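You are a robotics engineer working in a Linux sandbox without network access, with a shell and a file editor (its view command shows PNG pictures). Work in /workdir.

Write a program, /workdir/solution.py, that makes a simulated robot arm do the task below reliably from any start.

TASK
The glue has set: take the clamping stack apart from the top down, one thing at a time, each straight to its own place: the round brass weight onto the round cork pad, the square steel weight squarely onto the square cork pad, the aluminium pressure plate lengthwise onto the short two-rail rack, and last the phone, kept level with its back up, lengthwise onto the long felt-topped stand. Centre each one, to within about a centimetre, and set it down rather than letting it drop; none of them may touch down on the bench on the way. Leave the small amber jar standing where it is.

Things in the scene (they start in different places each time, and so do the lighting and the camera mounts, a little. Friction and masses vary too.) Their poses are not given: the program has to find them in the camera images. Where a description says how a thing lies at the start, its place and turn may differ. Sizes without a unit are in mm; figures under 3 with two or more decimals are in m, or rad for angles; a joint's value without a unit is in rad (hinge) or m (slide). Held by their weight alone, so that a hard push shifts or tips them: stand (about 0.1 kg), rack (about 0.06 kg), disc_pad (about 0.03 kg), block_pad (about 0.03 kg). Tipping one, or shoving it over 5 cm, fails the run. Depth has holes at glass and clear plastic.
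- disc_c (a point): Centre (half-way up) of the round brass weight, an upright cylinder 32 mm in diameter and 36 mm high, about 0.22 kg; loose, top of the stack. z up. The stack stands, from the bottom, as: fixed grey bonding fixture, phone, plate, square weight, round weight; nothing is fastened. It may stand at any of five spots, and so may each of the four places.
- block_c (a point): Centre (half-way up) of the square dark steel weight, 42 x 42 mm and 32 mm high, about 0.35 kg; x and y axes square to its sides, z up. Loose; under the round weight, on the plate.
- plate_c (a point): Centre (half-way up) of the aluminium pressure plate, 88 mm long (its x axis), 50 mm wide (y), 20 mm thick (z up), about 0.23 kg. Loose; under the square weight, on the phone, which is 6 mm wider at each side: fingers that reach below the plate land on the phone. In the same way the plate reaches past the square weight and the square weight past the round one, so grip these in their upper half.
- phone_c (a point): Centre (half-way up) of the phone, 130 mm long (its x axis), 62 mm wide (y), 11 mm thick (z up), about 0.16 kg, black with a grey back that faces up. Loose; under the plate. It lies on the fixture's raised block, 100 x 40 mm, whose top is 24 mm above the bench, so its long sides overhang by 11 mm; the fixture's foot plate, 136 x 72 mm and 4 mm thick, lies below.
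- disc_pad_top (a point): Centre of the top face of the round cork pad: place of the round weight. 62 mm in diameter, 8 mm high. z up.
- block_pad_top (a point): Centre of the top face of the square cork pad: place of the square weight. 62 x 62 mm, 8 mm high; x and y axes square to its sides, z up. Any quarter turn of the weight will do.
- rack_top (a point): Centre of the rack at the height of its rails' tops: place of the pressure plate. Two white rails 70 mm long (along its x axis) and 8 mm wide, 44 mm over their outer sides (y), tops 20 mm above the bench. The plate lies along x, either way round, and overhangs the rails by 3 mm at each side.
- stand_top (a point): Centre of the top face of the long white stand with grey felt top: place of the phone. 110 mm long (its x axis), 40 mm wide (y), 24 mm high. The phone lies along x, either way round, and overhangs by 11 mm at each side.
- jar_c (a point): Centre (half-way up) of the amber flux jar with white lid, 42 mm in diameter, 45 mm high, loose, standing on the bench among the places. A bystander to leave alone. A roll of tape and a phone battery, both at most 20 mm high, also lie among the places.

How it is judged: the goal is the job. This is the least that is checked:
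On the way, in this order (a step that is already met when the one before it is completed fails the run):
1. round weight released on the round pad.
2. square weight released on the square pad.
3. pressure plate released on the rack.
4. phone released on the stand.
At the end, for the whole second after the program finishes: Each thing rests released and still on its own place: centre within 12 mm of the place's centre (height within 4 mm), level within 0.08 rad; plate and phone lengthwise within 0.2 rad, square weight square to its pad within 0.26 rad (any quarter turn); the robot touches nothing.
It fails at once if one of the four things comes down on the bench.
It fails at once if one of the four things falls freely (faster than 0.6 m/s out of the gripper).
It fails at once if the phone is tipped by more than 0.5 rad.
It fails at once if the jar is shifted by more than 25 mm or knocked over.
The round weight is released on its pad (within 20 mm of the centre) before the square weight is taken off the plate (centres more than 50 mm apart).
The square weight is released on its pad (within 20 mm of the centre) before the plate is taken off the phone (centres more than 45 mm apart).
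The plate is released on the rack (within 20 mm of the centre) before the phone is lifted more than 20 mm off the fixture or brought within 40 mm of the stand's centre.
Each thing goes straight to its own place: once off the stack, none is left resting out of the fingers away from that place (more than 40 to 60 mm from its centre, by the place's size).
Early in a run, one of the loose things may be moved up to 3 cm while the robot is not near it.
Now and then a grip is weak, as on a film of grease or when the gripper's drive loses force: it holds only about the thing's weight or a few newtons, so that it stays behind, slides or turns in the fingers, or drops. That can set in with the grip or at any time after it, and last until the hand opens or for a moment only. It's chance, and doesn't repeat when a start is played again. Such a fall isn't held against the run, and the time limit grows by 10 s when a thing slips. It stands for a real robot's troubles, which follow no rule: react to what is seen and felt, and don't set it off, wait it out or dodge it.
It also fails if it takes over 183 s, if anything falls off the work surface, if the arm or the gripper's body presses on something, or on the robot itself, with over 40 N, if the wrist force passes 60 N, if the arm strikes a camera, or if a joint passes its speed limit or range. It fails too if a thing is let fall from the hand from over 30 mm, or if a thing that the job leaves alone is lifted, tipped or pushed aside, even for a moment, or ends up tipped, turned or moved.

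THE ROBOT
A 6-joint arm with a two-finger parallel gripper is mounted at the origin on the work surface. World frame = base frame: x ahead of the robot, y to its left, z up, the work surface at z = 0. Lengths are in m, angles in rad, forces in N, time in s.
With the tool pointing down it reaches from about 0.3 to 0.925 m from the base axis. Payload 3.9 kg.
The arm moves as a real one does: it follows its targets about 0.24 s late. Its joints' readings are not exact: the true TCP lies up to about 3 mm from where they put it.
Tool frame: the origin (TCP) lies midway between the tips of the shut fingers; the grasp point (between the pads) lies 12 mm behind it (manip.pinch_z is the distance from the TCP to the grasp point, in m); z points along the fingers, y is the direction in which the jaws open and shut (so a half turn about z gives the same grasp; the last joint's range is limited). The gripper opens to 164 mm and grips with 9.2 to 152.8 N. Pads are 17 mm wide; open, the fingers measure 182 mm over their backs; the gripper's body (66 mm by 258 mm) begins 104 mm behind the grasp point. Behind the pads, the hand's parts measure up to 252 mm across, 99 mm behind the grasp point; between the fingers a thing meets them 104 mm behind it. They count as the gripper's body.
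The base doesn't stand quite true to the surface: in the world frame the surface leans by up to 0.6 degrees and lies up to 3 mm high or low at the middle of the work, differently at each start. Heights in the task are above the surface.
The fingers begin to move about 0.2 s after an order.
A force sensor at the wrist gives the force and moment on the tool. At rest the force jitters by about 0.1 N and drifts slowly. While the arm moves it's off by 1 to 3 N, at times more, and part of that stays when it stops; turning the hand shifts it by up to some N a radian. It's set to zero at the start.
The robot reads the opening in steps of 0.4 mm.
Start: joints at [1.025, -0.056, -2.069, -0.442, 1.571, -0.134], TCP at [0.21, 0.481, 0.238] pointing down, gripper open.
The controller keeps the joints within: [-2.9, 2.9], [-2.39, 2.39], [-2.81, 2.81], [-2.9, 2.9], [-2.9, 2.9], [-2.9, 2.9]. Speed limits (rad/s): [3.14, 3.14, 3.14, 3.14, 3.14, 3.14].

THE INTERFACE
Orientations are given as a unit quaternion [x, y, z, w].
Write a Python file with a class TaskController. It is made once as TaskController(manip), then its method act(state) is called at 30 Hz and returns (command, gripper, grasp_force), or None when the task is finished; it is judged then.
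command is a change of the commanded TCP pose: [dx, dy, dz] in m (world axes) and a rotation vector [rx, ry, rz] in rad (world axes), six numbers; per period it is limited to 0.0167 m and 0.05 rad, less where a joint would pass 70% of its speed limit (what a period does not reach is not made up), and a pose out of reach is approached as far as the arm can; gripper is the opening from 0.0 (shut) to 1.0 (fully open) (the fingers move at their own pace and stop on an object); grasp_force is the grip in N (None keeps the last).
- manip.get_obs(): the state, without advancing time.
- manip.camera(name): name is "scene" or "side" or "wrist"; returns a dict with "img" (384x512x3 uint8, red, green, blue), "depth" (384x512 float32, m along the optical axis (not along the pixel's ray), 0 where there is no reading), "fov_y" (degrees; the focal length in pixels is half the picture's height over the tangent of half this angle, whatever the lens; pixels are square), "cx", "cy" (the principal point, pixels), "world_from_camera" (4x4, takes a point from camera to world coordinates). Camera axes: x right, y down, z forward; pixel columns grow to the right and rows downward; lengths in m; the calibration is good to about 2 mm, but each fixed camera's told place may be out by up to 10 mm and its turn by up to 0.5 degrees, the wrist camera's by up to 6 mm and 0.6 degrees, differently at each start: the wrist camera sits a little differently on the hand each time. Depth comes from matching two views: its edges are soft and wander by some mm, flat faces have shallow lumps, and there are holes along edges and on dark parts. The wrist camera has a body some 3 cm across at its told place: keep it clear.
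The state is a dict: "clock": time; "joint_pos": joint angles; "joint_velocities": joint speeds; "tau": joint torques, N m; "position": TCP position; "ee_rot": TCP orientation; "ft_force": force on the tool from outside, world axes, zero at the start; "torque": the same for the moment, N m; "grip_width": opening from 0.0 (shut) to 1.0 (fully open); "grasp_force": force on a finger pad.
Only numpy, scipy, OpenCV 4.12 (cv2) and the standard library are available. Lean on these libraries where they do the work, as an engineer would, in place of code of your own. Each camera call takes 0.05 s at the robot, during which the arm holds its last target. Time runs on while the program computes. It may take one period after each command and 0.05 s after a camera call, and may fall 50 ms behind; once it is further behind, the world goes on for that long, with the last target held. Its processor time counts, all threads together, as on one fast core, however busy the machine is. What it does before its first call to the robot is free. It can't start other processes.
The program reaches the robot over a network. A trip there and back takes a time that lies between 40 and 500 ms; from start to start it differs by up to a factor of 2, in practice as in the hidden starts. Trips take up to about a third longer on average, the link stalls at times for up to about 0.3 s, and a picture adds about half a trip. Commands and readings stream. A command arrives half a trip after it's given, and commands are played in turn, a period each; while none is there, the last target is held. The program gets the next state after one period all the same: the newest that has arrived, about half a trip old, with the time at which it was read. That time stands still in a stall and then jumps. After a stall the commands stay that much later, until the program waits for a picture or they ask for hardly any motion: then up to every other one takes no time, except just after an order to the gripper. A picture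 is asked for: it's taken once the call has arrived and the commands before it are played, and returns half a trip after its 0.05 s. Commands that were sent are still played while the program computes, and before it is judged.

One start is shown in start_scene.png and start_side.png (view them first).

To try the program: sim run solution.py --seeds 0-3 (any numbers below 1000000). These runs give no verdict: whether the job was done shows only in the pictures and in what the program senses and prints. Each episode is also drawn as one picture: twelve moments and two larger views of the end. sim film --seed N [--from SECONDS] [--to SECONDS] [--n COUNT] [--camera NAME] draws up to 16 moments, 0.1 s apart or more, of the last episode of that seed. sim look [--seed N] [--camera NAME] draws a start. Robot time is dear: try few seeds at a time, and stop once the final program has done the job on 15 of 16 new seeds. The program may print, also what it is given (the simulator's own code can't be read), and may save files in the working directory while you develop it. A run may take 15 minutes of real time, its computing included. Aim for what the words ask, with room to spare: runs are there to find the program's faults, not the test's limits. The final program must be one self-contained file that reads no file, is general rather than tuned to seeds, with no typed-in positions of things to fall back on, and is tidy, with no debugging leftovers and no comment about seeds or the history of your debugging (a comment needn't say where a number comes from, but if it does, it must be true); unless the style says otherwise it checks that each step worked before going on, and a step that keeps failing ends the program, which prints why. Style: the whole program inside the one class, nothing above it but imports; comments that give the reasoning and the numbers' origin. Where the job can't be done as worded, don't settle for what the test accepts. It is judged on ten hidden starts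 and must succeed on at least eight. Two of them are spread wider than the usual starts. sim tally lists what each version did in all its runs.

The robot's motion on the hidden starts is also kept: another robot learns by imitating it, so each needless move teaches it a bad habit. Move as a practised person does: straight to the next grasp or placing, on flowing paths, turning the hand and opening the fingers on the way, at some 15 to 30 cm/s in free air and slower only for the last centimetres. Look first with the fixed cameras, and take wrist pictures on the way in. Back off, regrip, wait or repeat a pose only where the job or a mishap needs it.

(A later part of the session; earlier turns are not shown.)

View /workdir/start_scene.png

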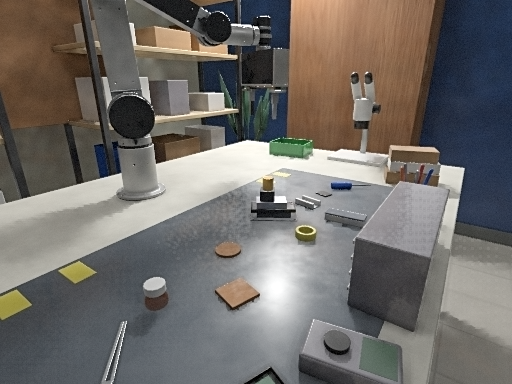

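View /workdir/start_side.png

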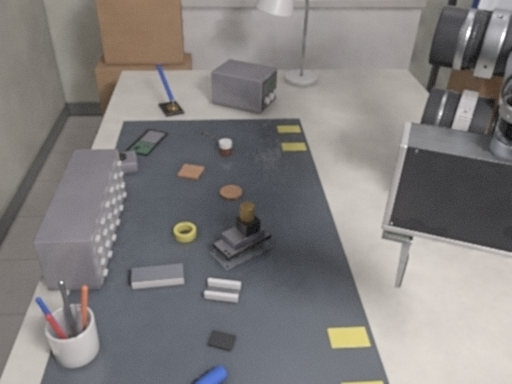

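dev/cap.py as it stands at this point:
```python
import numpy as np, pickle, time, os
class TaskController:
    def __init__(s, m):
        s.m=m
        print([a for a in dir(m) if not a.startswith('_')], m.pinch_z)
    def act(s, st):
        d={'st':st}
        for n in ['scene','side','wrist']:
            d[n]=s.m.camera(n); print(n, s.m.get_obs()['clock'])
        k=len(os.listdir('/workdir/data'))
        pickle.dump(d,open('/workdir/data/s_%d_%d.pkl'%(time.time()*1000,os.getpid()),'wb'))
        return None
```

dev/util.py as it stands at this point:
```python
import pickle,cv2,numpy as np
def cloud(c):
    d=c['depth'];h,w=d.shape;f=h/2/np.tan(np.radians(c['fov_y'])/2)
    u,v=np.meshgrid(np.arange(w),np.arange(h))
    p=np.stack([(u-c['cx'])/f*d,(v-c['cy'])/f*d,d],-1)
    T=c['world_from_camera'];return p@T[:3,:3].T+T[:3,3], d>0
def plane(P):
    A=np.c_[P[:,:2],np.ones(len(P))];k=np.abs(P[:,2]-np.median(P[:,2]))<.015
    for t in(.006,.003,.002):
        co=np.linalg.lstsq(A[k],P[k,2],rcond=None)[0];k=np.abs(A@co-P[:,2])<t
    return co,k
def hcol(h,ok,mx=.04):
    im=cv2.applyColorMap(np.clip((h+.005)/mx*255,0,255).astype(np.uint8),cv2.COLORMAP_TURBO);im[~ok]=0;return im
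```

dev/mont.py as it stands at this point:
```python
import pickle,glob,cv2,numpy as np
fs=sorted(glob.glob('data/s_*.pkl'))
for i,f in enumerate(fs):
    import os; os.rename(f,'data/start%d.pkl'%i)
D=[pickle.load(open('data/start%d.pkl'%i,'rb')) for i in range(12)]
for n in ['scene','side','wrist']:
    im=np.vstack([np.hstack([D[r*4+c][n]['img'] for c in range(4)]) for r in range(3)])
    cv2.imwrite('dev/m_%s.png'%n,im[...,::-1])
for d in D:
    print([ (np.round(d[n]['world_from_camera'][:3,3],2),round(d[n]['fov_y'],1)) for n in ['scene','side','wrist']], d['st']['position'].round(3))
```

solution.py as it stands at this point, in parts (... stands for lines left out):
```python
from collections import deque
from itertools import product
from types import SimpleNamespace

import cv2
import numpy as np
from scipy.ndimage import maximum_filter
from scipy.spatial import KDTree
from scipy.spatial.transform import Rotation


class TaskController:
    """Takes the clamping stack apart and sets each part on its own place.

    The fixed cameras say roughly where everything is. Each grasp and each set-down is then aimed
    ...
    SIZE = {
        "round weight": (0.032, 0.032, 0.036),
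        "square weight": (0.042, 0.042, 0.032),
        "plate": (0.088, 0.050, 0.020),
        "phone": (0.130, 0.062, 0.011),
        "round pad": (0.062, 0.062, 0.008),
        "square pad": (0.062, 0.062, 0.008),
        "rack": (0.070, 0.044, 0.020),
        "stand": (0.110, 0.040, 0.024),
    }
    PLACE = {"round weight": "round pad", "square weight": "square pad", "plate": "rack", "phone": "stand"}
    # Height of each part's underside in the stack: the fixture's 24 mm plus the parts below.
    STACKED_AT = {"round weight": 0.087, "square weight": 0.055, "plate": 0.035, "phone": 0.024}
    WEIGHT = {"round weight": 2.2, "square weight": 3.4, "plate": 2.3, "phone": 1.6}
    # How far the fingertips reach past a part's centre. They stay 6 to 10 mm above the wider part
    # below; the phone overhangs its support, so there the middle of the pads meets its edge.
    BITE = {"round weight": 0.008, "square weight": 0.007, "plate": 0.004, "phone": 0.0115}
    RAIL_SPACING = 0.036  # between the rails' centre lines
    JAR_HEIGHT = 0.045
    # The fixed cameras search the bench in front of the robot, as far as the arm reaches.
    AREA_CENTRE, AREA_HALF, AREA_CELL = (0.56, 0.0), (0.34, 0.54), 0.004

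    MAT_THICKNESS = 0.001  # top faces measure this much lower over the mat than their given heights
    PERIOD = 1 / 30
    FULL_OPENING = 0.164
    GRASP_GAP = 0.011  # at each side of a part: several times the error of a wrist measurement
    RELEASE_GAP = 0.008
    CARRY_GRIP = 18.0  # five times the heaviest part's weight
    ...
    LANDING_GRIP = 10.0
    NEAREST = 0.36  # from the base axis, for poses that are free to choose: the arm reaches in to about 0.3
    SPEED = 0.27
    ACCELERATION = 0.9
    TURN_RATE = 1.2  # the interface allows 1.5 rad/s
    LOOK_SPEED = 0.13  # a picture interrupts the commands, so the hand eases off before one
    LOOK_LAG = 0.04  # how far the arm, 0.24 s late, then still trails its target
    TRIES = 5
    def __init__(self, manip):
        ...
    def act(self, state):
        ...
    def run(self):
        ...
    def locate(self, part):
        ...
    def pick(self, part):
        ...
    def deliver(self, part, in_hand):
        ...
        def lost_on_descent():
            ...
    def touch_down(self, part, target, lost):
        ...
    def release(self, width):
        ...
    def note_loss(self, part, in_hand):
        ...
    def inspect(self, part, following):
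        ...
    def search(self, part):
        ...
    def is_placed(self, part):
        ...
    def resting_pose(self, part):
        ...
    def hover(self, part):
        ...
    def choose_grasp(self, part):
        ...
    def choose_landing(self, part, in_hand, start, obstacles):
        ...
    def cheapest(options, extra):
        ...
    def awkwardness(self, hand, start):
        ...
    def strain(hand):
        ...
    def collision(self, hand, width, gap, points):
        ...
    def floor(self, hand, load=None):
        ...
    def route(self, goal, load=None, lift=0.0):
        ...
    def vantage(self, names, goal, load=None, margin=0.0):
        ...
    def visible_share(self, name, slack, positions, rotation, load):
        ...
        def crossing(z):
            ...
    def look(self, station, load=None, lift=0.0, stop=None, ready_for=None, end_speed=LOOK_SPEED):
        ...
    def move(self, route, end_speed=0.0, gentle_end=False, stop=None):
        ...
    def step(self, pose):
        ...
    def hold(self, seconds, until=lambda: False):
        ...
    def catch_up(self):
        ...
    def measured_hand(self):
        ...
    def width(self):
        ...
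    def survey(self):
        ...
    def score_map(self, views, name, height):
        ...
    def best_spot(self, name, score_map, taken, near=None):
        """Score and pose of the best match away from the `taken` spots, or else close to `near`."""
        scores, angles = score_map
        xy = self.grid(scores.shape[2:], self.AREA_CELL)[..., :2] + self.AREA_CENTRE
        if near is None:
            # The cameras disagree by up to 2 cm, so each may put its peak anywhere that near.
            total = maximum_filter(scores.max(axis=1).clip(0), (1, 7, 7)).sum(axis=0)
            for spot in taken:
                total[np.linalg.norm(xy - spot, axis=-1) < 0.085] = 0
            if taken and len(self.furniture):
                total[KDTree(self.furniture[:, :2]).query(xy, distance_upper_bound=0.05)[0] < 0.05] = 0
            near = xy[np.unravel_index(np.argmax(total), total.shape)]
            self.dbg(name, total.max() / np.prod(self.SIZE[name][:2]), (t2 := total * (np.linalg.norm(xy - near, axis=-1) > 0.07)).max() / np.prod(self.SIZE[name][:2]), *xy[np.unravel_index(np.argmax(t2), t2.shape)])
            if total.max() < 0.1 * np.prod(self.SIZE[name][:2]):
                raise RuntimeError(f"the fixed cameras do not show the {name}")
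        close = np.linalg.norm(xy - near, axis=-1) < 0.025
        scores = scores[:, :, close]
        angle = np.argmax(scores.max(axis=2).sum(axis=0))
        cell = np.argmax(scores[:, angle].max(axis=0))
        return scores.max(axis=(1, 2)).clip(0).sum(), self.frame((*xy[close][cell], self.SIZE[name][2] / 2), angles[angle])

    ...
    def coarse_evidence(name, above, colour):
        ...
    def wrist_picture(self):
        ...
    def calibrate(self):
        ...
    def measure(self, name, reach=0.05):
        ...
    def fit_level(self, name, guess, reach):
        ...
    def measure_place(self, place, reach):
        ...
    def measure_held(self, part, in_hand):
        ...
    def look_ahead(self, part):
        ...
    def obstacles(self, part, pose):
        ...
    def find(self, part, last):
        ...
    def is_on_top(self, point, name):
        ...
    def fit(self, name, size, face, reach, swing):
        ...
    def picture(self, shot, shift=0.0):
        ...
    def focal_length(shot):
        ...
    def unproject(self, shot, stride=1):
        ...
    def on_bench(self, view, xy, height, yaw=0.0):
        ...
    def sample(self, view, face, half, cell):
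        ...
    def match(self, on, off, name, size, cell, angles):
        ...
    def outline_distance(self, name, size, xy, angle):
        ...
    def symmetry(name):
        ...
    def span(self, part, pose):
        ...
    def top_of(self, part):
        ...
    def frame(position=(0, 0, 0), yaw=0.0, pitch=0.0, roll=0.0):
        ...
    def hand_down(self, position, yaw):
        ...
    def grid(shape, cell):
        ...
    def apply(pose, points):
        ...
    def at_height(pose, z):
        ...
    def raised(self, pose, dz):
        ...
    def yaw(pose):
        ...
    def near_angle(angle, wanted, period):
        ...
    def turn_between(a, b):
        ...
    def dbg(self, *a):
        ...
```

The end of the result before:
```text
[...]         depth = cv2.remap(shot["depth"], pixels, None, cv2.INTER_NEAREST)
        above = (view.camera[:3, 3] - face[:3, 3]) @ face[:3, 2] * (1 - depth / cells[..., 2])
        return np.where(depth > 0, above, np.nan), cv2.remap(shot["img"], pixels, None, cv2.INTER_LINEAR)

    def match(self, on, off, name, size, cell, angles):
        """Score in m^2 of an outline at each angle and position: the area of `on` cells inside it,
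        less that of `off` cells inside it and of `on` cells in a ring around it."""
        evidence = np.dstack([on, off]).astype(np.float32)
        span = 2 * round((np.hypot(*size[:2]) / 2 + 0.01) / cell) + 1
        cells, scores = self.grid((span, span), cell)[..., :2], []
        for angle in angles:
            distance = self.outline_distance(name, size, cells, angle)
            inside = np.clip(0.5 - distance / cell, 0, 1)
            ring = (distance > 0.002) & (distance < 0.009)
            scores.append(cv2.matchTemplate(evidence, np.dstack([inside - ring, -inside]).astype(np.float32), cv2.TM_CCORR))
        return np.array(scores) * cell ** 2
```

```bash
cd /workdir; python3 - <<'E'
s=open('solution.py').read()
def rep(a,b):
    global s
    assert s.count(a)==1,(s.count(a),a)
    s=s.replace(a,b)
rep('''            if taken and len(self.furniture):
                total[KDTree(self.furniture[:, :2]).query(xy, distance_upper_bound=0.05)[0] < 0.05] = 0
''','')
rep("from scipy.spatial import KDTree\n","")
rep("total.max() < 0.1 *","total.max() < 0.05 *")
rep('"phone": 0.0115}','"phone": 0.008}')
rep("below; the phone overhangs its support, so there the middle of the pads meets its edge.","below. At the phone they cover its whole edge, yet stay above the 20 mm clutter on the bench.")
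open('solution.py','w').write(s)
E
sim run dev/cap.py --seeds 100-123 >/dev/null; cat > dev/t4.py <<'E'
import sys;sys.path.insert(0,'.')
from solution import *
from util import *
import glob
class M:
    def __init__(s,D):s.D=D
    def camera(s,n):return s.D[n]
ims=[]
for i,f in enumerate(sorted(glob.glob('data/s_*.pkl'))+sorted(glob.glob('data/start*.pkl'))):
    D=pickle.load(open(f,'rb'));c=TaskController(M(D));c.state=D['st'];c.hand=c.measured_hand();q=[]
    c.dbg=lambda *a:q.append(np.round(np.r_[a[2],a[3]] if a[0]=='calib' else a[1:3],2).tolist());c.calibrate();c.survey();print(i,q,c.furniture[:,0].min().round(2))
    s=D['side'];im=s['img'][...,::-1].copy()
    for n in ['round weight','round pad','square pad','rack','stand']:
        z=np.array(c.SIZE[n])/2;a=np.linspace(0,6.283,20)
        o=np.c_[np.cos(a)*z[0],np.sin(a)*z[0],a*0+z[2]] if 'round' in n else z*[[1,1,1],[1,-1,1],[-1,-1,1],[-1,1,1]]
        p=c.apply(np.linalg.inv(s['world_from_camera'])@c.pose[n],o);uv=p[:,:2]/p[:,2:]*c.focal_length(s)+[s['cx'],s['cy']]
        cv2.polylines(im,[uv.round().astype(np.int32)],True,(0,0,255) if n=='rack' else (0,255,0))
    ims.append(im[100:,70:400])
cv2.imwrite('dev/o.png',np.vstack([np.hstack(ims[r*6:r*6+6]) for r in range(4)]))
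E
OMP_NUM_THREADS=1 OPENBLAS_NUM_THREADS=1 python3 dev/t4.py
```

View /workdir/dev/o.png

```text
0 [[0.16, 0.1], [1.02, 0.43], [1.4, 1.23], [1.23, 0.0], [[122, 96]], [1.35, 0.17], [0.73, 0.07]] 0.78
1 [[-4.93, -3.17], [0.88, 0.28], [1.29, 1.27], [1.27, 0.0], [[116, 88]], [1.51, 0.15], [0.38, 0.12]] 0.79
2 [[2.27, 2.11], [1.1, 0.22], [1.39, 0.66], [0.66, 0.0], [[90, 73]], [1.22, 0.09], [0.28, 0.07]] 0.79
3 [[1.47, 1.41], [0.96, 0.16], [1.38, 1.21], [1.21, 0.0], [[119, 91]], [1.52, 0.23], [0.16, 0.11]] 0.79
4 [[2.4, 1.1], [0.95, 0.26], [1.4, 1.27], [1.27, 0.0], [[122, 93]], [1.41, 0.22], [0.5, 0.1]] 0.78
5 [[2.51, 2.93], [0.88, 0.15], [1.32, 0.68], [0.68, 0.0], [[86, 73]], [1.55, 0.16], [0.4, 0.02]] 0.8
6 [[-0.64, 0.55], [0.87, 0.18], [0.95, 0.94], [0.94, 0.0], [[68, 84]], [1.35, 0.38], [0.45, 0.18]] 0.79
7 [[2.06, 1.43], [0.98, 0.16], [1.43, 1.28], [1.28, 0.0], [[122, 95]], [1.52, 0.16], [0.18, 0.1]] 0.79
8 [[1.48, 2.61], [1.05, 0.22], [1.44, 1.26], [1.26, 0.0], [[123, 93]], [1.27, 0.5], [0.58, 0.07]] 0.78
9 [[3.73, 3.31], [0.96, 0.3], [1.47, 1.23], [1.23, 0.0], [[125, 98]], [1.57, 0.24], [0.34, 0.14]] 0.8
10 [[-2.09, -0.21], [1.07, 0.11], [1.38, 1.29], [1.29, 0.0], [[117, 95]], [1.33, 0.23], [0.36, 0.08]] 0.8
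11 [[0.5, 0.86], [0.83, 0.14], [1.45, 1.22], [1.22, 0.0], [[121, 98]], [1.59, 0.16], [0.31, 0.1]] 0.8
12 [[0.58, 0.03], [1.0, 0.15], [1.4, 1.23], [1.23, 0.0], [[118, 92]], [1.23, 0.45], [0.47, 0.11]] 0.8
13 [[2.35, 3.4], [0.92, 0.28], [1.44, 1.27], [1.27, 0.0], [[122, 95]], [1.46, 0.24], [0.41, 0.11]] 0.79
14 [[-1.99, -1.1], [0.93, 0.13], [1.28, 1.28], [1.28, 0.0], [[116, 90]], [1.47, 0.22], [0.42, 0.06]] 0.79
15 [[-5.56, -4.53], [1.02, 0.26], [1.33, 1.26], [1.26, 0.0], [[115, 89]], [1.59, 0.2], [0.36, 0.09]] 0.8
16 [[-4.32, -2.4], [0.88, 0.2], [1.33, 0.68], [0.68, 0.0], [[71, 94]], [1.56, 0.11], [0.15, 0.11]] 0.79
17 [[0.2, 0.1], [1.09, 0.39], [1.38, 1.19], [1.19, 0.0], [[120, 99]], [1.48, 0.15], [0.7, 0.05]] 0.79
18 [[-1.52, -2.57], [1.0, 0.22], [1.33, 0.66], [0.66, 0.0], [[85, 65]], [1.53, 0.23], [0.4, 0.08]] 0.79
19 [[2.02, 3.35], [0.53, 0.5], [1.06, 0.92], [0.92, 0.0], [[80, 65]], [1.49, 0.42], [0.34, 0.06]] 0.79
20 [[-1.2, -0.79], [0.98, 0.09], [1.3, 1.28], [1.28, 0.0], [[117, 90]], [1.26, 0.24], [0.66, 0.05]] 0.79
21 [[-2.58, -1.6], [1.09, 0.13], [1.42, 1.25], [1.25, 0.0], [[122, 100]], [1.63, 0.13], [0.47, 0.07]] 0.79
22 [[2.79, 0.28], [1.08, 0.19], [1.41, 1.24], [1.24, 0.0], [[121, 94]], [1.58, 0.25], [0.29, 0.09]] 0.8
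23 [[2.84, 1.99], [0.93, 0.23], [1.42, 1.25], [1.25, 0.0], [[125, 94]], [1.53, 0.32], [0.85, 0.04]] 0.79
24 [[2.16, 3.78], [0.85, 0.32], [1.38, 0.88], [0.88, 0.0], [[91, 76]], [1.42, 0.16], [0.46, 0.11]] 0.79
25 [[1.43, 0.77], [0.95, 0.3], [1.43, 1.14], [1.14, 0.0], [[121, 95]], [1.65, 0.23], [0.36, 0.04]] 0.79
26 [[-2.61, -1.2], [0.89, 0.26], [1.33, 1.29], [1.29, 0.0], [[119, 88]], [1.5, 0.1], [0.59, 0.08]] 0.79
27 [[-1.42, -0.4], [1.03, 0.07], [1.34, 1.3], [1.3, 0.0], [[117, 91]], [1.6, 0.16], [0.34, 0.08]] 0.8
28 [[-0.8, 0.08], [1.07, 0.4], [1.41, 1.23], [1.23, 0.0], [[122, 98]], [1.62, 0.14], [0.54, 0.05]] 0.8
29 [[-3.46, -2.88], [1.0, 0.05], [1.28, 1.25], [1.25, 0.0], [[90, 116]], [1.67, 0.34], [0.78, 0.07]] 0.79
30 [[3.73, 2.85], [0.98, 0.11], [1.4, 1.24], [1.24, 0.0], [[121, 90]], [1.63, 0.22], [0.45, 0.07]] 0.79
31 [[-1.93, -2.28], [0.84, 0.21], [1.46, 1.24], [1.24, 0.0], [[122, 100]], [1.62, 0.32], [0.54, 0.07]] 0.79
32 [[5.89, 3.45], [1.0, 0.4], [1.42, 0.8], [0.8, 0.0], [[92, 75]], [1.68, 0.21], [0.46, 0.09]] 0.79
33 [[1.48, 2.0], [0.85, 0.19], [1.33, 0.68], [0.68, 0.0], [[71, 92]], [1.49, 0.16], [0.3, 0.07]] 0.79
34 [[2.17, 0.72], [1.14, 0.39], [1.38, 1.36], [1.36, 0.0], [[118, 93]], [1.55, 0.13], [0.37, 0.11]] 0.79
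35 [[2.91, 3.45], [1.0, 0.3], [1.41, 1.19], [1.19, 0.0], [[119, 92]], [1.56, 0.28], [0.46, 0.01]] 0.79
/workdir/solution.py:664: RuntimeWarning: All-NaN slice encountered
  level = np.nanmedian(np.where(valid, z, np.nan)[230:330, middle], axis=1)
```

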